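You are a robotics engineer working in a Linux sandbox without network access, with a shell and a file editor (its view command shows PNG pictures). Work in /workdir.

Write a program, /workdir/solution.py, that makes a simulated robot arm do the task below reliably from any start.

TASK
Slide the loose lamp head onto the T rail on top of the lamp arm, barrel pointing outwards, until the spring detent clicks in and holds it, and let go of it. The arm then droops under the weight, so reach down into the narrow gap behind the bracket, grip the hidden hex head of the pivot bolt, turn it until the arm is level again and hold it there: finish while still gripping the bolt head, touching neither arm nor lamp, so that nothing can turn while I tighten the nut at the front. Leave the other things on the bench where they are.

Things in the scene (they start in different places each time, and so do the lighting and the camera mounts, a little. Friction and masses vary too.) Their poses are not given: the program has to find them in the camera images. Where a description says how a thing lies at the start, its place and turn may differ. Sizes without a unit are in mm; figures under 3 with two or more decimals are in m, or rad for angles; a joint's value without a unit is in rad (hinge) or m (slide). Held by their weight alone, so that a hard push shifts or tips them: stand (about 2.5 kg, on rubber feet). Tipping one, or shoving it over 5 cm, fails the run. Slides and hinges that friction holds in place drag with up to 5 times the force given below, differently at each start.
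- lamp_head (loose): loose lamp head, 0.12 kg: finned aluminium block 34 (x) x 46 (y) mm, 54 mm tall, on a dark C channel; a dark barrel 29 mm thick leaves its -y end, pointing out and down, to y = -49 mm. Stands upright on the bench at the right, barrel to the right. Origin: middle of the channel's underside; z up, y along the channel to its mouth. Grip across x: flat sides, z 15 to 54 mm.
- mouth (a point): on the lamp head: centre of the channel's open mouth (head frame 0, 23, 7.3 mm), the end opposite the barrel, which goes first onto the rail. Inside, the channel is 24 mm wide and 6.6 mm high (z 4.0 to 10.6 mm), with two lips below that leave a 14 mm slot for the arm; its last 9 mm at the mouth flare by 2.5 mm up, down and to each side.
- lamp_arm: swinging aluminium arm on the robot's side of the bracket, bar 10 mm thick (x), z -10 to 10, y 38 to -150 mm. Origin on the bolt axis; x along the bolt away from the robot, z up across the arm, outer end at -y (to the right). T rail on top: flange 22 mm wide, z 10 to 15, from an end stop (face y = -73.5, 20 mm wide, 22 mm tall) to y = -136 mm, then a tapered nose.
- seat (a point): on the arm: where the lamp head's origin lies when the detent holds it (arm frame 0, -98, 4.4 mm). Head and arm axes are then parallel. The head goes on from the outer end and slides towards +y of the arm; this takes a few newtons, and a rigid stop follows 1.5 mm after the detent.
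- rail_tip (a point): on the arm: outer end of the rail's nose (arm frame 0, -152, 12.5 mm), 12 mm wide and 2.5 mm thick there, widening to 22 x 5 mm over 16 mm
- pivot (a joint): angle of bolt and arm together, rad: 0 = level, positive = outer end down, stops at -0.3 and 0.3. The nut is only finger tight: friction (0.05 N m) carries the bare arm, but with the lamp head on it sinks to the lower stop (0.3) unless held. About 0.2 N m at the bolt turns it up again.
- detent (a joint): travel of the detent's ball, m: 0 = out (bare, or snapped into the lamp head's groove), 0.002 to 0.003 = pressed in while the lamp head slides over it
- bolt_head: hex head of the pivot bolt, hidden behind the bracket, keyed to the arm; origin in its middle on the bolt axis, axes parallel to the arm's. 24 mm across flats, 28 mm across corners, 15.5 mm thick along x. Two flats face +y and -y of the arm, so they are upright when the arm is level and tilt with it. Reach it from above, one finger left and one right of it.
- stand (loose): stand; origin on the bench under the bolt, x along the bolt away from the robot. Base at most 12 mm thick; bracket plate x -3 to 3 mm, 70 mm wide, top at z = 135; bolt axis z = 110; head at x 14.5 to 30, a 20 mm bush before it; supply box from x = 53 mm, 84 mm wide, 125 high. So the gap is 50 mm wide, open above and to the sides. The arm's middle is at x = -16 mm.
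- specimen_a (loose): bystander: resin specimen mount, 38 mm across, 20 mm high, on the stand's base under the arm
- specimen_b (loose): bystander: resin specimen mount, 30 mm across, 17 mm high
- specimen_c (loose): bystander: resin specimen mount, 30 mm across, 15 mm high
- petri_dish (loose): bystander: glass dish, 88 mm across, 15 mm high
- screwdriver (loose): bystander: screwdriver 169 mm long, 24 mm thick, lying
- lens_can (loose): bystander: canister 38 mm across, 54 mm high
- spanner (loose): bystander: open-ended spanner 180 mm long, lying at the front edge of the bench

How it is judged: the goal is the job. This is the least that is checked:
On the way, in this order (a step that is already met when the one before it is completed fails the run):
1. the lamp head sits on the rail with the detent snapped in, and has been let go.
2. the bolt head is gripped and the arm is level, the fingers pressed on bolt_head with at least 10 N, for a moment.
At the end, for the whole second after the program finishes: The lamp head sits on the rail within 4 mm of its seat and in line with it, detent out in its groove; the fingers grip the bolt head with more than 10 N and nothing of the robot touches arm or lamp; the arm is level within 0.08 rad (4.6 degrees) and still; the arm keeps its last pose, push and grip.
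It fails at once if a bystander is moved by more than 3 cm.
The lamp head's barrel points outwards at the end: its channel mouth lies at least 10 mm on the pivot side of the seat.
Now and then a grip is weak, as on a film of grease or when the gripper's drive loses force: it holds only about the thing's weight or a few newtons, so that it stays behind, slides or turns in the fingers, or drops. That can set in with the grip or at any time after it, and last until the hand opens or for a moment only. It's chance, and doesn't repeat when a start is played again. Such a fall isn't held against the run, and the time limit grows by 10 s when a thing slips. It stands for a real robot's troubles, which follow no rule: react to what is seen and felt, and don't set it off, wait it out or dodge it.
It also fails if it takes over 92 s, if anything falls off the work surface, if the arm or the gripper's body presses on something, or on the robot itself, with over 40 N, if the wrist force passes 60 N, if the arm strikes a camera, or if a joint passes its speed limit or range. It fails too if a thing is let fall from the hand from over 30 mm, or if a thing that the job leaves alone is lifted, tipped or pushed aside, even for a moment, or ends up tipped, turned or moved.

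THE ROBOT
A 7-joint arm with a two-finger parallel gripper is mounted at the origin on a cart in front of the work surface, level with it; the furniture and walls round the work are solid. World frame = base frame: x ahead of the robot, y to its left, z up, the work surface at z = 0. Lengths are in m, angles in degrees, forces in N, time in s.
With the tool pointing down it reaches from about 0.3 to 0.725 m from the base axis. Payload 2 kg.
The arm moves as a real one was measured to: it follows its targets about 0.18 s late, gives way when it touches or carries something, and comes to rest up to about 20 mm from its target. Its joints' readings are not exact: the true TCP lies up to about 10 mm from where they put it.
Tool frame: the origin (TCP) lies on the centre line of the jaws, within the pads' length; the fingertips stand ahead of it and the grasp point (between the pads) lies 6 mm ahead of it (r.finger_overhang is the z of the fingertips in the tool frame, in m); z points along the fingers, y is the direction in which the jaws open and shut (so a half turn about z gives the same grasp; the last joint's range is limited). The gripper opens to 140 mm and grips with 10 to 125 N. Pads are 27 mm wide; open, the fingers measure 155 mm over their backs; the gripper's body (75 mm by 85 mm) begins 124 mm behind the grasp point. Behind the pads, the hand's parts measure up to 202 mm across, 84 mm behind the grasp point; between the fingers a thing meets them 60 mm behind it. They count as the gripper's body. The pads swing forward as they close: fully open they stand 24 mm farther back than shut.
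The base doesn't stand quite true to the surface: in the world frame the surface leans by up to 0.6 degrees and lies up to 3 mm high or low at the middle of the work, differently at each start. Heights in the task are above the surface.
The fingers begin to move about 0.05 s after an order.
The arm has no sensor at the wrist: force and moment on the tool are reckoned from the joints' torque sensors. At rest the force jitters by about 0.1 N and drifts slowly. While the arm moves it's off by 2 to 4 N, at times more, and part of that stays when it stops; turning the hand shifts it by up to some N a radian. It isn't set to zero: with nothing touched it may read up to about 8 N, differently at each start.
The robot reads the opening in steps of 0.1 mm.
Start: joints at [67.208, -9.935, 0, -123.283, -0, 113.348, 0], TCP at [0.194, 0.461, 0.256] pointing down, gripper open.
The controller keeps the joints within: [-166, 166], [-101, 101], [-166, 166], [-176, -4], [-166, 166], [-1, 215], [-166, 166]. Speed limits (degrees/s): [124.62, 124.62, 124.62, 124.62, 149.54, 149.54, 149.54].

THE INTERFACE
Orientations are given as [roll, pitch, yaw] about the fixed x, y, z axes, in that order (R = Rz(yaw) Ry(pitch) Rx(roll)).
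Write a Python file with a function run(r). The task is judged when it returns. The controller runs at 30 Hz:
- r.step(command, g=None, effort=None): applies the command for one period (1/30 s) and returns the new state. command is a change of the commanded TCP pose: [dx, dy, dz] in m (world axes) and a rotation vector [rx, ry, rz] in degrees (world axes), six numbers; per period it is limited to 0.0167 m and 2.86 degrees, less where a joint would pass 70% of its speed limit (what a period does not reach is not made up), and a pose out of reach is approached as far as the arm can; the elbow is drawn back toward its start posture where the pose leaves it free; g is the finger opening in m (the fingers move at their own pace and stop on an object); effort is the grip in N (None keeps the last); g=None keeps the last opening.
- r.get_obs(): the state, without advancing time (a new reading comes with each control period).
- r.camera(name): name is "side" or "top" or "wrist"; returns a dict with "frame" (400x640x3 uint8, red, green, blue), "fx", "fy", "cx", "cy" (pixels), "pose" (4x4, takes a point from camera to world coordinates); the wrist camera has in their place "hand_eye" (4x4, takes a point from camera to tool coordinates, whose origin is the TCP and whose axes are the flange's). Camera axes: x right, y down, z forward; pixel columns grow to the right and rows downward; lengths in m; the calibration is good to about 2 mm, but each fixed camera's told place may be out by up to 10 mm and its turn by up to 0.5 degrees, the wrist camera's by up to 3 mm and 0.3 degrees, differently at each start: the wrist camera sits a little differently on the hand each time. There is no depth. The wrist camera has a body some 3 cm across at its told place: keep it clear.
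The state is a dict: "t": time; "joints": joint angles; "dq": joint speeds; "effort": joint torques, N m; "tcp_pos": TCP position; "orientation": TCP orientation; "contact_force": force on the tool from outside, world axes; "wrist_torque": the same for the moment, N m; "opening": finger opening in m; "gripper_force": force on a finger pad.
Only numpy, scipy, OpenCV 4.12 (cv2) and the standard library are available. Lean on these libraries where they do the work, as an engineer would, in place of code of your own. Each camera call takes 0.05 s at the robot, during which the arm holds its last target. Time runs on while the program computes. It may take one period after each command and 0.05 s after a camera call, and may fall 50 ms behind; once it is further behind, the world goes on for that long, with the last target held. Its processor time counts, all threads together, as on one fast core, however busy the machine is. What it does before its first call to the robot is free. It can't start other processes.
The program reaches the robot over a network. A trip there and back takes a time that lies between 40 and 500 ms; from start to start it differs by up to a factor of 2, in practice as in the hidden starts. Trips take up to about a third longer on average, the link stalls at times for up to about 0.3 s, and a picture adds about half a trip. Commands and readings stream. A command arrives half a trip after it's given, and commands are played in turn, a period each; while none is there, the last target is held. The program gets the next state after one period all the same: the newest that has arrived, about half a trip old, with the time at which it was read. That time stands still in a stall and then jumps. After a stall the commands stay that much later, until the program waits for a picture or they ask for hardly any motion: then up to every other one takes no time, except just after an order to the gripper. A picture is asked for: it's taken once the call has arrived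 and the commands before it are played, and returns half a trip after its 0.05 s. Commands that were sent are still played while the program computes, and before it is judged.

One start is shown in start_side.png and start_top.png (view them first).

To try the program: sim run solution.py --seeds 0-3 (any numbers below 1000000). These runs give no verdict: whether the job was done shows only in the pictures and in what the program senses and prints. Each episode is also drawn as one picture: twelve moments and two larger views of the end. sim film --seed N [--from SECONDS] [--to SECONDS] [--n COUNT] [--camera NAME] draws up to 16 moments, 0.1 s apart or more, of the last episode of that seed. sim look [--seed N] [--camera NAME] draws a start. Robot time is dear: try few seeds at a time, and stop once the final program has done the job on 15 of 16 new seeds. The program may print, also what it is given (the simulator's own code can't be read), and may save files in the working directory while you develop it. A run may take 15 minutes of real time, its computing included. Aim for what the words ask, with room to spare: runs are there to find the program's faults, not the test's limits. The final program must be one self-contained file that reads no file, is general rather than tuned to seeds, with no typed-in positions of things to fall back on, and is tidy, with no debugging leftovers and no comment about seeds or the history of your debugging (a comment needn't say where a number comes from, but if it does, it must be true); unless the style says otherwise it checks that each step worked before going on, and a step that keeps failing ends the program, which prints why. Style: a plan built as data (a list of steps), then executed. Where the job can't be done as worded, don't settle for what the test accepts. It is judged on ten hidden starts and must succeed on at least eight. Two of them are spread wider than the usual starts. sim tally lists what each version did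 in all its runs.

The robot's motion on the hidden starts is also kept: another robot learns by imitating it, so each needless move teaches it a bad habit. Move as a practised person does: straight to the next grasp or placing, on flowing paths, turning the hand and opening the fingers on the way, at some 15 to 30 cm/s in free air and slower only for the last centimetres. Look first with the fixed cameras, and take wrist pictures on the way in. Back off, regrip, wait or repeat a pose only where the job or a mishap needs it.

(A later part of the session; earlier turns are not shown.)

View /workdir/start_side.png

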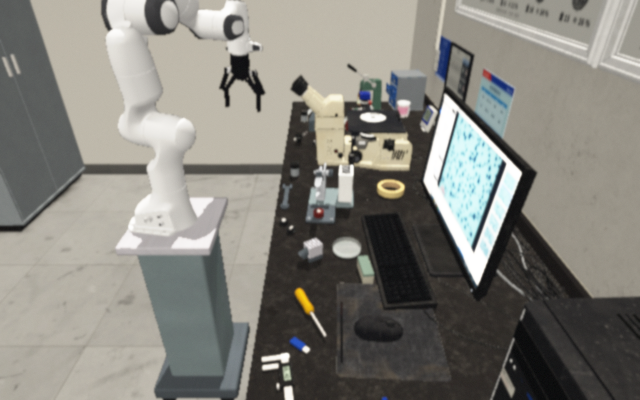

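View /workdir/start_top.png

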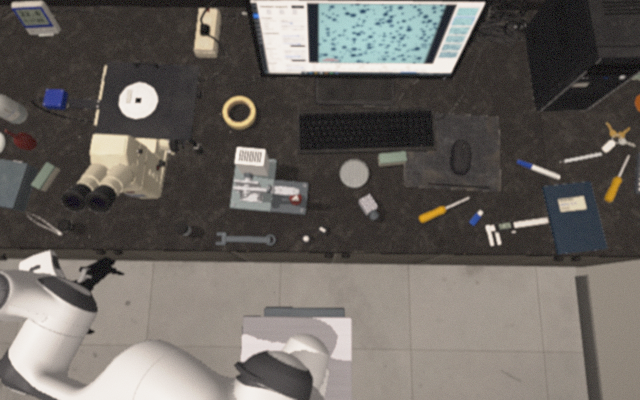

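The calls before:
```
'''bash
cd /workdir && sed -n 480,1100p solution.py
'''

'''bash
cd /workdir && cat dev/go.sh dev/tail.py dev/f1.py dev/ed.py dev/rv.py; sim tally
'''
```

```text

    _, pivot, y, skew = best(likeness(pivot, SEAT - MM, 0) for pivot in np.linspace(-0.15, DROOP, 19))
    _, pivot, y, skew = best(likeness(pivot, y, skew) for skew in (-0.03, 0, 0.03))
    _, pivot, y, skew = best(likeness(pivot, y, skew) for y in SEAT + np.arange(-41, 2, 2) * MM)

    def place(x):
        pose = stand @ about(BOLT, x)
        arm = pose @ arm_pose(pivot + x[6])
        return [pose, arm, arm @ on_rail(y, resting=True) @ rigid(x[7:10], x[10:])]

    rail_play = [MM, 4 * MM, 0.4 * MM, 0.01, 0.02, 0.03]
    x, shares = fit(view, [STAND, ARM, HEAD], place, np.r_[np.zeros(12), skew],
                    [0.003] * 3 + [0.008] * 3 + [0.05] + rail_play)
    return shares, place(x)[0], pivot + x[6], y + x[8]


# ---------------------------------------------------------------- the robot

PERIOD = 1 / 30
LINKS = [(0, 0.333, 0), (0, 0, -1), (0, 0.316, 1), (0.0825, 0, 1), (-0.0825, 0.384, -1), (0, 0, 1), (0.088, 0, 1)]
TOOL_LENGTH = 0.3259
START_JOINTS = np.radians([67.208, -9.935, 0, -123.283, 0, 113.348, 0])
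JOINT_STEPS = 0.62 * np.radians([124.62] * 4 + [149.54] * 3) * PERIOD
TURN_RATE, ACCELERATION = np.radians(70), 0.8

# The robot behaves as springs and dampers, in the joints and near the wrist, with dry friction
# and a little sag in the joints. The values were fitted to logged moves.
JOINT_SPRING = np.array([54, 40, 68, 34, 47, 34, 13.5])
JOINT_DAMPER = np.array([6.1, 7.2, 6.1, 5.7, 3.1, 1.2, 1.1])
WRIST_SPRING, WRIST_DAMPER, WRIST_OFFSET = np.repeat([390, 14.5], 3), np.repeat([20, 1.45], 3), 0.21
FRICTION = np.array([1.0, 1.35, 0.77, 1.27, 1.07, 0.78, 0.57])
SAG, SAG_WEIGHT = np.array([0, -0.62, 0, 0.04, 0, -0.31, 0]), 2.6

FRICTION_SHARE, FRICTION_BAND = 0.75, np.radians(0.15)      # making up for all of it would hunt
TRIM_GAIN = 0.1
TRIM_SLACK, TRIM_LIMIT = np.repeat([0.2 * MM, np.radians(0.08)], 3), np.repeat([12 * MM, np.radians(2.5)], 3)
LEVER = np.repeat([1, 0.2], 3)      # weighs a turn (rad) against a shift (m)


def kinematics(joints):
    """Pose of the TCP and its Jacobian."""
    T, axes, origins = np.eye(4), [], []
    for (a, d, twist), angle in zip(LINKS, joints):
        c, s, flat = np.cos(angle), np.sin(angle), 1 - abs(twist)
        T = T @ [[c, -s, 0, a], [s * flat, c * flat, -twist, -twist * d],
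                 [s * twist, c * twist, flat, flat * d], [0, 0, 0, 1]]
        axes.append(T[:3, 2])
        origins.append(T[:3, 3])
    T = T @ rigid((0, 0, TOOL_LENGTH))
    return T, np.vstack([np.cross(axes, T[:3, 3] - np.array(origins)).T, np.transpose(axes)])


def pose_of(place):
    """Tool pose from a place: x, y, z, tilt from the vertical about world x and y, yaw."""
    return rigid(place[:3], (place[3], place[4], 0)) @ rigid(turn=(0, 0, place[5])) @ rigid(turn=(np.pi, 0, 0))


def place_of(pose):
    """Inverse of pose_of, with the yaw that keeps the last joint within half a turn of zero."""
    axis = np.cross((0, 0, -1), pose[:3, 2])
    tilt = axis * np.arccos(np.clip(-pose[2, 2], -1, 1)) / max(np.linalg.norm(axis), 1e-9)
    bearing = np.arctan2(pose[1, 3], pose[0, 3])
    return np.r_[pose[:3, 3], tilt[:2], bearing + wrap(heading(rigid(turn=-tilt) @ pose) - bearing)]


class Robot:
    """Smooth moves that end where they should, in spite of friction, sag and the slow link."""

    def __init__(self, r):
        self.r, self.state = r, r.get_obs()
        self.command = kinematics(START_JOINTS)[0]
        self.joints = np.radians(self.state["joints"])      # the posture aimed at
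        self.aim, self.place = self.pose, place_of(self.pose)
        self.trim = np.zeros(6)         # learnt correction of the pose
        self.sliding = np.zeros(7)      # which way each joint last moved, from -1 to 1
        self.load = np.zeros(6)         # force and moment that the tool is to bear or exert
        self.history = [(self.aim, self.trim, np.zeros(6))]
        self.trips, self.late = [], 0
        self.jaws = {}

    @property
    def pose(self):
        return kinematics(np.radians(self.state["joints"]))[0]

    @property
    def target(self):
        return pose_of(self.place)

    @property
    def delay(self):
        """Periods between giving a command and seeing its effect."""
        return round((min(self.trips, default=0.45) + 0.12) / PERIOD) + self.late

    def set_jaws(self, opening, effort=None):
        self.jaws = {"g": opening, "effort": effort}

    def send(self, target):
        """Command one period's move towards the target, no more than the controller will take."""
        move = difference(target, self.command)
        joint_move = np.linalg.pinv(kinematics(self.joints)[1]) @ move
        move /= max(1, np.linalg.norm(move[:3]) / 0.016, np.linalg.norm(move[3:]) / np.radians(2.8),
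                    max(abs(joint_move) / JOINT_STEPS))
        self.command = moved(self.command, move)
        before = self.state["t"]
        self.state = self.r.step(np.r_[move[:3], np.degrees(move[3:])], **self.jaws)
        self.jaws = {}
        if self.state["t"] == before:
            self.late = min(self.late + 1, 10)

    def learn(self, firmness):
        """Update the trim from how far the tool is from where it was meant to be one delay ago."""
        wanted, trim, velocity = self.history[max(-self.delay, -len(self.history))]
        pace = max(np.linalg.norm(v * LEVER) for _, _, v in self.history[-self.delay - 6:][:12])
        error = difference(wanted, self.pose)
        mistiming = (error * LEVER) @ (velocity * LEVER) / (np.linalg.norm(velocity * LEVER) ** 2 + 1e-9)
        error -= velocity * np.clip(mistiming, -0.08, 0.08)
        error -= error.clip(-TRIM_SLACK, TRIM_SLACK)
        self.trim = self.trim + TRIM_GAIN * firmness * (trim + error - self.trim) / (1 + (pace / 0.06) ** 2)
        self.trim = self.trim.clip(-TRIM_LIMIT, TRIM_LIMIT)

    def track(self, place, firmness=1.0):
        """Go to this place in one period: the command leads by what friction, damping, sag and load take away."""
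        wanted = pose_of(place)
        velocity = difference(wanted, self.target) / PERIOD
        self.learn(firmness)
        aim = moved(wanted, self.trim)
        here, J = kinematics(self.joints)
        inverse = np.linalg.pinv(J)
        elbow = (np.eye(7) - inverse @ J) @ (np.radians(self.state["joints"]) - self.joints)
        self.joints = self.joints + inverse @ difference(aim, here) + 0.05 * elbow
        turn = inverse @ difference(aim, self.aim)
        self.sliding = (self.sliding + (turn / FRICTION_BAND).clip(-0.4, 0.4)).clip(-1, 1)
        self.aim, self.place = aim, place
        self.history.append((wanted, self.trim, velocity))

        Jw = np.vstack([J[:3] - np.cross(J[3:].T, WRIST_OFFSET * here[:3, 2]).T, J[3:]])
        spring = np.diag(JOINT_SPRING) + Jw.T @ (WRIST_SPRING[:, None] * Jw)
        damper = np.diag(JOINT_DAMPER) + Jw.T @ (WRIST_DAMPER[:, None] * Jw)
        torque = (damper @ inverse @ velocity + FRICTION_SHARE * FRICTION * self.sliding
                  + SAG + SAG_WEIGHT * Jw[2] + J.T @ self.load)
        self.send(moved(aim, J @ np.linalg.solve(spring, torque)))

    def path(self, *legs, turn_rate=TURN_RATE):
        """The places, one a period, of a flowing path. Each leg: (pose, top speed, share that the next overlaps)."""
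        strokes, start, at = [], 0.0, self.place
        for pose, speed, overlap in legs:
            stroke = place_of(pose) - at
            length, angle = np.linalg.norm(stroke[:3]), np.linalg.norm(stroke[3:])
            duration = max(np.pi / 2 * max(length / speed, angle / turn_rate), np.sqrt(5 * length / ACCELERATION), 0.3)
            strokes.append((start, duration, stroke))
            start, at = start + duration * (1 - overlap), at + stroke
        times = np.arange(1, np.ceil(max(t + d for t, d, _ in strokes) / PERIOD) + 1)[:, None] * PERIOD
        return self.place + sum(stroke * np.sin(np.pi / 2 * ((times - t) / d).clip(0, 1)) ** 2
                                for t, d, stroke in strokes)

    def move(self, *legs, turn_rate=TURN_RATE, watch=lambda: None):
        for place in self.path(*legs, turn_rate=turn_rate):
            self.track(place)
            watch()

    def hold(self, seconds, firmness=1.0):
        for _ in range(round(seconds / PERIOD)):
            self.track(self.place, firmness)

    def close(self, effort):
        """Close the jaws and wait until they have stopped."""
        self.set_jaws(0.0, effort)
        self.hold((self.delay - 2) * PERIOD, 0.5)
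        seen = {}
        for _ in range(60):
            self.track(self.place, 0.0)
            seen[self.state["t"]] = self.state["opening"]
            if len(seen) > 4 and np.ptp(list(seen.values())[-4:]) < 0.3 * MM:
                break

    def open(self, opening, seconds=0.2):
        """Open the jaws, and give them this long for it."""
        self.set_jaws(opening)
        self.load = np.zeros(6)
        self.hold(seconds, 0.0)

    def look(self, name="wrist"):
        """Take a picture; for the wrist camera the tool first gets a moment to come to rest."""
        for _ in range(6 if name == "wrist" else 0):
            self.send(self.command)
        before = self.state["t"]
        shot = self.r.camera(name)
        self.state = self.r.get_obs()
        waited = self.state["t"] - before - 0.07
        self.trips.append(waited / 1.5 if before > 0 else waited)
        self.history, self.late = [(*self.history[-1][:2], np.zeros(6))], 0
        if name == "wrist":
            return View(shot, self.pose @ shot["hand_eye"], self.state["opening"])
        return View(shot, shot["pose"])


# ---------------------------------------------------------------- the job

FAST, BRISK, SLOW = 0.30, 0.16, 0.065       # top speeds, m/s
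HEAD_GRIP, BOLT_GRIP, FIRM = 80, 70, 25     # N on a pad
HEAD_WEIGHT, MOST_PUSH = 1.2, 6.0           # N; a much harder push would tip the stand
HEAD_CLEARANCE, BOLT_CLEARANCE = 62 * MM, 52 * MM       # openings of the jaws
GRASP_HEIGHT = 44 * MM                      # of the TCP on the head: the fingertips stay above the channel
LEVEL = 0.04                                # rad


class Mishap(Exception):
    """A step did not work. The remedy is a key of REMEDIES."""

    def __init__(self, why, remedy):
        super().__init__(why)
        self.remedy = remedy


def check(ok, why, remedy):
    if not ok:
        raise Mishap(why, remedy)


def grasp(side):
    """Tool pose in the head's frame: side +1 has the camera over the mouth, -1 over the barrel."""
    return pose_of(np.array([0, 0, GRASP_HEIGHT, 0, 0, -side * np.pi / 2]))


def side_for(head):
    """Over the mouth the camera sees the rail best; the other side is for when the wrist can't turn so far."""
    turn = np.degrees(place_of(head @ grasp(1))[5] - np.arctan2(head[1, 3], head[0, 3]))
    return 1 if -145 < turn < 135 else -1


class Job:
    """What is known about the parts, and the steps that work on them."""

    def __init__(self, r):
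        self.robot = Robot(r)
        self.stand, self.pivot = None, 0.0
        self.head = None            # pose of the head where it last stood free
        self.held = None            # its pose in the tool frame while it is gripped
        self.surveyed = False       # whether the poses are still the top camera's
        self.side = 1
        self.jaw_centre = 0.0       # tool y at which the wrist camera sees the middle of the jaws

    @property
    def arm(self):
        return self.stand @ arm_pose(self.pivot)

    def tool_for(self, y):
        """Tool pose that puts the held head at this y along the rail."""
        return self.arm @ on_rail(y) @ np.linalg.inv(self.held)

    def head_y(self, tool):
        """Where along the rail the held head is for this tool pose."""
        return (np.linalg.inv(self.arm) @ tool @ self.held)[1, 3]

    def tool_at_bolt(self, pivot, back=0.0):
        """Tool pose with the pads on the flats of the bolt head, or this far back from there."""
        return self.stand @ rigid(BOLT, (pivot, 0, 0)) @ pose_of(np.array([0, self.jaw_centre, 6 * MM + back, 0, 0, 0]))

    def between_fingers(self, width):
        return abs(self.robot.state["opening"] + MM - width) < 3 * MM

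    def grip_is_firm(self):
        return self.robot.state["gripper_force"] > FIRM

    def feel_head(self):
        away = np.linalg.norm(self.robot.pose[:2, 3] - self.head[:2, 3])
        check(self.robot.state["opening"] > HEAD_WIDTH - 6 * MM, "the lamp head has left the fingers",
              "find head" if away > 0.04 else "pick head again")
        check(self.grip_is_firm(), "the grip on the lamp head has weakened", "set head down")

    def see_held(self, view, remedy):
        """Measure the head's pose in the hand. Returns it as a blocker for other fits, and whether it has slipped."""
        tool = self.robot.pose
        quality, head = locate_held(view, tool @ self.held)
        check(quality > 0.3, "the lamp head is not seen in the fingers", remedy)
        before, self.held = self.held, np.linalg.inv(tool) @ head
        self.jaw_centre = apply(self.held, HEAD_TOP)[1]
        slip = difference(self.held, before)
        return [(HEAD, head)], np.hypot(slip[0], slip[2]) > 5 * MM or abs(slip[4]) > np.radians(5)

    def push(self, force):
        """Bear the head's weight and push its channel along the rail."""
        force = force * self.arm[:3, 1]
        lever = self.robot.target[:3, :3] @ apply(self.held, np.array([0, 0, 7 * MM]))
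        self.robot.load = np.r_[force + (0, 0, HEAD_WEIGHT), np.cross(lever, force)]

    # The steps of the plan

    def survey(self):
        view = self.robot.look("top")
        likeness, self.stand = survey_stand(view)
        check(likeness > 0.7, "the stand is not seen", "survey again")
        likeness, self.head = survey_head(view, self.stand)
        check(likeness > 0.8, "the lamp head is not seen", "survey again")
        self.side, self.surveyed = side_for(self.head), True

    def approach_head(self):
        robot = self.robot
        robot.set_jaws(0.095)
        over = raised(self.head @ grasp(self.side), 0.085)
        robot.move((raised(over, max(0.0, robot.place[2] - over[2, 3] - 0.02)), FAST, 0.35), (over, BRISK, 0))
        quality, head = locate_head(robot.look(), self.head)
        check(quality > 0.3, "the lamp head is not seen from above", "find head")
        if self.surveyed:       # the top camera's error is much the same for both parts
            self.stand, self.surveyed = rigid(head[:3, 3] - self.head[:3, 3]) @ self.stand, False
        self.head = head
        self.side = 1 if robot.target[:3, 0] @ head[:3, 1] < 0 else -1       # whichever the hand is turned to

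    def reach_head(self):
        goal = self.head @ grasp(self.side)
        self.robot.set_jaws(HEAD_CLEARANCE)
        self.robot.move((raised(goal, 0.05), BRISK, 0.45), (goal, 0.10, 0))

    def grip_head(self):
        self.robot.close(HEAD_GRIP)
        check(self.between_fingers(HEAD_WIDTH), "the fingers have missed the lamp head", "find head")
        check(self.grip_is_firm(), "the grip on the lamp head is weak", "regrip head")
        self.held = np.linalg.inv(grasp(self.side))
        self.held[[0, 2], 3] = (np.linalg.inv(self.robot.pose) @ self.head)[[0, 2], 3]

    def carry_to_rail(self):
        robot = self.robot
        goal = raised(self.tool_for(AT_NOSE - 0.035), 0.025)
        if self.side < 0:
            goal = yawed(goal, np.radians(-115))    # part of the turn is left, so that the hand hides nothing yet
        self.push(0)
        robot.move((raised(robot.target, 0.10), 0.2, 0.65), (goal, 0.25, 0), watch=self.feel_head)

    def sight_rail(self):
        view = self.robot.look()
        self.feel_head()
        head, slipped = self.see_held(view, "set head down")
        check(not slipped, "the lamp head has slipped in the fingers", "set head down")
        stand, pivot = acquire_stand(view, self.stand, head)
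        quality, stand, pivot = locate_stand(view, stand, pivot, [0.005] * 3 + [0.01] * 3 + [0.1], head)
        check(min(quality) > 0.35, "the rail is not seen", "sight rail again")
        self.stand, self.pivot = stand, pivot

    def line_up(self):
        robot = self.robot
        robot.move((self.tool_for(AT_NOSE - (0.016 if self.side > 0 else 0.028)), 0.08, 0), watch=self.feel_head)
        robot.hold(0.2)
        view = robot.look()
        self.feel_head()
        head, slipped = self.see_held(view, "set head down")
        check(not slipped, "the lamp head has slipped in the fingers", "set head down")
        height = 0.003 if self.side > 0 else 0.0005
        quality, stand, pivot = locate_stand(view, self.stand, self.pivot,
                                             [0.004, 0.004, height, 0.004, 0.004, 0.006, 0.006], head)
        check(quality[1] > 0.25, "the rail is not seen", "sight rail again")
        self.stand, self.pivot = stand, pivot

    def slide_on(self):
        """Slide to the seat, and press lightly against the end stop. Whatever is in the way ends the push."""
        robot = self.robot
        at_rest, trim, felt = robot.state["contact_force"], robot.trim, []
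        start = self.tool_for(self.head_y(robot.target) + 2 * MM)
        slide = [(place, np.interp(self.head_y(pose_of(place)), [AT_BALL - 5 * MM, AT_BALL + 5 * MM], [0, 1.5]))
                 for place in robot.path((start, 0.02, 0.5), (self.tool_for(SEAT + MM), SLOW, 0))]
        press = [(slide[-1][0], force) for force in np.linspace(1.5, MOST_PUSH, 24)]
        for place, force in slide + press:
            self.push(force)
            robot.track(place)
            felt.append((at_rest - robot.state["contact_force"]) @ self.arm[:3, 1])
            if min(felt[-4:]) > MOST_PUSH or self.head_y(robot.pose) > SEAT + 6 * MM:
                break
        robot.trim = trim
        eased = robot.path((self.tool_for(min(self.head_y(robot.pose), SEAT + MM)), FAST, 0))
        for place, force in zip(eased, np.linspace(force, 0, len(eased))):
            self.push(force)
            robot.track(place, 0.0)

    def confirm_seat(self):
        view = self.robot.look()
        check(self.robot.state["opening"] > HEAD_WIDTH - 6 * MM, "the lamp head has left the fingers", "inspect lamp")
        head, slipped = self.see_held(view, "inspect lamp")
        _, self.stand, self.pivot = locate_stand(view, self.stand, self.pivot, [0.002] * 3 + [0.004] * 3 + [0.02], head)
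        y = self.head_y(self.robot.pose)
        check(y > AT_NOSE + 0.025, "the lamp head has not gone onto the rail", "back off")
        check(y > SEAT - 2.5 * MM, "the lamp head has stopped short of its seat",
              "regrip on rail" if slipped or not self.grip_is_firm() else "push again")

    def let_go(self):
        self.robot.open(BOLT_CLEARANCE)
        self.held = None

    def approach_bolt(self):
        robot = self.robot
        robot.move((raised(robot.target, 0.055), BRISK, 0.5), (self.tool_at_bolt(0, 0.075), 0.2, 0))

    def sight_bolt(self):
        view = self.robot.look()
        quality, stand, pivot, y = locate_lamp(view, self.stand, DROOP / 2)
        check(quality[0] > 0.3, "the stand is not seen", "sight bolt again")
        self.stand, self.pivot = stand, pivot
        check(quality[2] > 0.25, "the lamp head is not on the rail", "find head")
        self.head = self.arm @ on_rail(y)
        check(y > SEAT - 4.5 * MM, "the lamp head is short of its seat", "take head on rail")

    def reach_bolt(self):
        robot = self.robot
        back = min(0.045, np.linalg.norm(difference(robot.target, self.tool_at_bolt(self.pivot))[:3]))
        robot.move((self.tool_at_bolt(self.pivot, back), 0.10, 0.5), (self.tool_at_bolt(self.pivot), 0.08, 0),
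                   turn_rate=np.radians(45))

    def grip_bolt(self):
        self.robot.close(BOLT_GRIP)
        check(self.between_fingers(BOLT_WIDTH) and self.grip_is_firm(), "no firm grip on the bolt head", "regrip bolt")
        fingers = self.stand[:3, :3].T @ self.robot.pose[:3, 2]
        self.pivot = np.arctan2(fingers[1], -fingers[2])        # the flats now lie along the pads

    def level_arm(self):
        robot = self.robot
        robot.load[3:] = -0.2 * self.stand[:3, 0]
        turn = self.stand @ about(BOLT, np.r_[0, 0, 0, -self.pivot, 0, 0]) @ np.linalg.inv(self.stand)
        robot.move((turn @ robot.pose, SLOW, 0), turn_rate=np.radians(25))
        robot.hold(0.5)

    def confirm_level(self):
        view = self.robot.look()
        check(self.between_fingers(BOLT_WIDTH) and self.grip_is_firm(), "the grip on the bolt head has weakened",
              "regrip bolt")
        quality, stand, pivot, _ = locate_lamp(view, self.stand, 0.0)
        check(min(quality[0], quality[2]) > 0.25, "the lamp arm is not seen", "confirm level again")
        self.stand, self.pivot = stand, pivot
        check(abs(pivot) < LEVEL, "the arm is not level", "level again")

    # The steps of the remedies

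    def release_head(self):
        self.robot.open(HEAD_CLEARANCE, 0.4)
        self.held = None

    def put_head_back(self):
        robot = self.robot
        goal = self.head @ np.linalg.inv(self.held)
        robot.move((raised(goal, max(0.0, robot.place[2] - goal[2, 3] - 0.02)), 0.25, 0.55), (goal, 0.12, 0))
        robot.hold(0.3, 0.0)

    def search_head(self):
        """Look down on the way between the head's last place and the rail."""
        robot = self.robot
        middle = np.append((self.head[:2, 3] + apply(self.stand, RAIL_MIDDLE)[:2]) / 2, 0)
        lookout = pose_of(np.r_[middle + (0.06, 0, 0.25), 0, 0, 0])
        robot.set_jaws(0.14)
        robot.move((raised(robot.target, 0.25 - robot.place[2]), 0.25, 0.5), (lookout, FAST, 0))
        tiles = [middle + (x, y, 0) for x in (-0.07, 0.07) for y in (-0.21, -0.07, 0.07, 0.21)]
        likeness, head = survey_head(robot.look(), self.stand, tiles, 60)
        check(likeness > 0.78, "the lamp head is not seen standing on the bench", "find head")
        self.head, self.side, self.surveyed = head, side_for(head), False

    def back_off(self):
        robot = self.robot
        self.push(0)
        clear = self.tool_for(AT_NOSE - 0.035)
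        robot.move((clear, SLOW, 0.2), (yawed(raised(clear, 0.025), np.radians(-115) * (self.side < 0)), SLOW, 0))

    def renew_grip(self):
        """Open the jaws just long enough to take a fresh hold, before the arm can sink away."""
        self.robot.open(HEAD_WIDTH + 8 * MM, 0.13)
        self.robot.close(HEAD_GRIP)

    def take_head_on_rail(self):
        robot = self.robot
        self.side = 1
        goal = self.head @ grasp(self.side)
        robot.move((goal @ rigid((0, 0, -0.055)), BRISK, 0.15), (goal, SLOW, 0))

    def release_bolt(self):
        self.robot.open(BOLT_CLEARANCE, 0.5)


PLAN = [
    Job.survey, Job.approach_head, Job.reach_head, Job.grip_head,
    Job.carry_to_rail, Job.sight_rail, Job.line_up, Job.slide_on, Job.confirm_seat, Job.let_go,
    Job.approach_bolt, Job.sight_bolt, Job.reach_bolt, Job.grip_bolt, Job.level_arm, Job.confirm_level,
]

# What to do after a mishap: some extra steps, then the plan again from the step named last.
REMEDIES = {
    "survey again": [Job.survey],
    "find head": [Job.release_head, Job.search_head, Job.approach_head],
    "pick head again": [Job.release_head, Job.approach_head],
    "regrip head": [Job.release_head, Job.grip_head],
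    "set head down": [Job.put_head_back, Job.release_head, Job.approach_head],
    "sight rail again": [Job.back_off, Job.sight_rail],
    "back off": [Job.back_off, Job.sight_rail],
    "push again": [Job.slide_on],
    "regrip on rail": [Job.renew_grip, Job.confirm_seat],
    "inspect lamp": [Job.let_go],
    "take head on rail": [Job.take_head_on_rail, Job.grip_head, Job.slide_on],
    "sight bolt again": [Job.sight_bolt],
    "regrip bolt": [Job.release_bolt, Job.sight_bolt],
    "level again": [Job.level_arm],
    "confirm level again": [Job.confirm_level],
}
TRIES = 3


def run(r):
    job, used, steps = Job(r), Counter(), list(PLAN)
    while steps:
        step = steps.pop(0)
        try:
            step(job)
        except Mishap as mishap:
            used[mishap.remedy] += 1
            if used[mishap.remedy] > TRIES:
                print(f"Giving up in {step.__name__}: {mishap}, and '{mishap.remedy}' has not helped.")
                return
            print(f"{step.__name__}: {mishap}; remedy: {mishap.remedy}.")
            *extra, resume = REMEDIES[mishap.remedy]
            steps = extra + PLAN[PLAN.index(resume):]
    print(f"Done: the lamp head is seated and the arm is held {np.degrees(job.pivot):+.1f} degrees from level.")
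```

```text
#!/bin/bash
# usage: go.sh TAG SEEDS [extra python appended]
cd /workdir; (cat solution.py; echo "_TAG=$1"; cat dev/tail.py; [ -n "$3" ] && cat $3) > dev/rec.py; sim run dev/rec.py --seeds $2


# ======== development recorder
import pickle as _pk, time as _tm
_LOG=[];_PICS=[];_EV=[];_run=run;_J=[]
_send=Robot.send
def _s(self,t):
    _send(self,t);_LOG.append(dict(place=self.place.copy(),cmd=self.command,trim=self.trim.copy(),sl=self.sliding.copy(),load=self.load.copy(),delay=self.delay,s=self.state,step=_EV[-1][0]))
Robot.send=_s
class _R:
    def __init__(s,r): s.r=r;s.step=r.step;s.get_obs=r.get_obs
    def camera(s,n):
        c=s.r.camera(n);j=_J[0];_PICS.append(dict(c,obs=s.r.get_obs(),name=n,step=_EV[-1][0],n=len(_LOG),pre={k:v for k,v in vars(j).items() if k!='robot'}));return c
def _fmt(v):
    if isinstance(v,np.ndarray) and v.shape==(4,4): d=difference(v,np.eye(4));return '<%s %s>'%((d[:3]*1e3).round(1),np.degrees(d[3:]).round(1))
    if isinstance(v,(tuple,list)): return '('+', '.join(map(_fmt,v))+')'
    return '%.4g'%v if isinstance(v,(float,np.floating)) else str(v)
def _spy(n):
    f=globals()[n]
    def g(*a,**k):
        o=f(*a,**k);print('     ',n,_fmt(o));return o
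    globals()[n]=g
for _n in list(globals()):
    if _n.startswith(('survey_','locate_','acquire_')): _spy(_n)
def _wrap(n,f):
    def g(j):
        _J[:]=[j];_EV.append((n,len(_LOG)))
        try: return f(j)
        finally:
            s=j.robot.state
            if n.startswith(('grip','sight','line','confirm','search','renew')): print('%5.1f %s open %.1f gf %.0f F %s'%(s['t'],n,s['opening']*1e3,s['gripper_force'],s['contact_force'].round(1)),'held '+_fmt(j.held[:3,3]*1e3)+' on arm '+_fmt(np.linalg.inv(j.arm)@j.robot.pose@j.held) if j.held is not None else '')
            _PICS[-1].setdefault('post',{k:v for k,v in vars(j).items() if k!='robot'})
    return g
_W={f:_wrap(f.__name__,f) for f in set(PLAN).union(*REMEDIES.values())}
for _f in _W: _W[_f].__name__=_f.__name__
PLAN=[_W[f] for f in PLAN];REMEDIES={k:[_W[f] for f in v] for k,v in REMEDIES.items()}
def run(r):
    np.set_printoptions(precision=2,suppress=True,linewidth=200)
    try: _run(_R(r))
    finally:
        fn='/workdir/dev/data/run_%d_%04d.pkl'%(_TAG,int(abs(_PICS[0]['pose'][:3,3].sum())*1e6)%10000);_pk.dump((_LOG,_PICS,_EV),open(fn,'wb'));print(fn,'trip %.2f'%min(_J[0].robot.trips))

# ---- faults: FAULTS = [(step, occurrence, periods into the step, kind, periods)]
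_step0=_R.__init__
def _init(s,r):
    _step0(s,r);s.weak=False;s.todo=None;s.left=0;s.last=None
    def doctor(o): return dict(o,gripper_force=3.0) if s.weak else o
    def step(c,g=None,effort=None):
        name,n0=_EV[-1];occ=sum(e[0]==name for e in _EV)
        if g is not None:
            s.last=g
            if g>0.03: s.weak=False
        for f in FAULTS:
            if f[:3]==(name,occ,len(_LOG)-n0):
                print('>>> fault',f)
                if f[3]=='weak': s.weak=True
                else: g=f[3];s.left=f[4]+1
        if s.left:
            s.left-=1
            if s.left==0: g=s.last
        return doctor(r.step(c,g=g,effort=effort))
    s.step=step;s.get_obs=lambda:doctor(r.get_obs())
_R.__init__=_init
s=open('/workdir/solution.py').read()
def rep(a,b):
    global s
    assert s.count(a)==1,(s.count(a),a)
    s=s.replace(a,b)
def between(a,b,new):
    global s
    i=s.index(a);j=s.index(b,i) if b else len(s);s=s[:i]+new+s[j:]
def save(): open('/workdir/solution.py','w').write(s)
import sys;sys.path.insert(0,'/workdir')
from util import *
from solution import *
import solution
from plot import plot
from ov import sheet
def load(n): 
    import glob;return pickle.load(open(glob.glob(f'/workdir/dev/data/run_{n}*.pkl')[0],'rb'))
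def V(c): return View(c,tcp(c['obs'])@c['hand_eye'],c['obs']['opening']) if c['name']=='wrist' else View(c,c['pose'])
def over(c,placed,s=3,crop=None):
    v=V(c);im=cv2.resize(c['frame'][...,::-1],None,fx=s,fy=s,interpolation=cv2.INTER_CUBIC)
    for k,p in enumerate(placed):
        pts=edge_points(v,*p,placed[:k]+placed[k+1:])[0]
        for q in v.project(apply(p[1],pts)): cv2.circle(im,tuple((((q+.5)*s-.5)*16).astype(int).tolist()),22,[(0,200,0),(255,80,0),(0,0,255)][k%3],-1,cv2.LINE_AA,4)
    x0,y0,x1,y1=crop or (170,20,490,380)
    return im[y0*s:y1*s,x0*s:x1*s].copy()
def pics(n,fn='/tmp/a.png',s=2):
    L,P,E=load(n);ims=[]
    for c in P[1:]:
        if c['name']!='wrist':continue
        j=c.get('post',c['pre']);pl=[(STAND,j['stand']),(ARM,j['stand']@arm_pose(j['pivot']))]
        pl.append((HEAD,tcp(c['obs'])@j['held'] if j['held'] is not None else j['head'] if 'head' in c['step'] else pl[1][1]@rigid((0,SEAT,.0044))))
        im=over(c,pl,s);cv2.putText(im,'%s %.1f'%(c['step'],c['obs']['t']),(5,20),0,.7,(0,255,255),2);ims.append(im)
    sheet(ims,fn,3)
def curves(n,t0=0,t1=99,fn='/tmp/b.png'):
    L,P,E=load(n);t=np.array([l['s']['t'] for l in L]);m=(t>=t0)&(t<=t1)
    j=[c for c in P if c['step']=='line_up'];j=j[-1].get('post',j[-1]['pre']) if j else None
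    A=j['stand']@arm_pose(j['pivot']) if j else np.eye(4);Ai=np.linalg.inv(A);H=j['held'] if j else np.eye(4)
    k=np.repeat([1e3,57.3],3);f=lambda T:difference(Ai@T@H,np.eye(4))*k
    me=np.array([f(tcp(l['s'])) for l in L]);wa=np.array([f(pose_of(l['place'])) for l in L]);cm=np.array([f(l['cmd']) for l in L]);F=np.array([Ai[:3,:3]@l['s']['contact_force'] for l in L]);F-=F[m][0];ld=np.array([Ai[:3,:3]@l['load'][:3] for l in L])
    plot([(nm,[(t[m],me[m,i]),(t[m]+.57,wa[m,i]),(t[m]+.57,cm[m,i])]) for i,nm in enumerate('x y z rx ry rz'.split())]+[('F',[(t[m],F[m,i]) for i in range(3)]+[(t[m]+.57,-ld[m,1])]),('open gf',[(t[m],np.array([l['s']['opening']*1e3 for l in L])[m]),(t[m],np.array([l['s']['gripper_force'] for l in L])[m])])],fn)
if __name__=='__main__':
    pics(sys.argv[1]);curves(sys.argv[1],*map(float,sys.argv[2:]))
version 1, dev/probe0.py: 2 runs, on seeds 0-1; peak wrist force 0 N, highest fall 0 mm, largest shift of a thing to be left alone 0 mm
version 2, dev/probe1.py: 1 runs, on seeds 1; peak wrist force 4 N, highest fall 0 mm, largest shift of a thing to be left alone 0 mm
version 3, dev/probe2.py: 1 runs, on seeds 0; peak wrist force 1 N, highest fall 0 mm, largest shift of a thing to be left alone 0 mm
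version 4, dev/rec.py: 1 runs, on seeds 0; peak wrist force 8 N, highest fall 0 mm, largest shift of a thing to be left alone 0 mm
version 5, dev/rec.py: 4 runs, on seeds 1-3,30; peak wrist force 20 N, highest fall 1 mm, largest shift of a thing to be left alone 4 mm
version 6, dev/rec.py: 4 runs, on seeds 13-14,30-31; peak wrist force 9 N, highest fall 0 mm, largest shift of a thing to be left alone 1 mm
version 7, dev/rec.py: 1 runs, on seeds 4; peak wrist force 31 N, highest fall 0 mm, largest shift of a thing to be left alone 0 mm
The program as it stands hasn't run.
```

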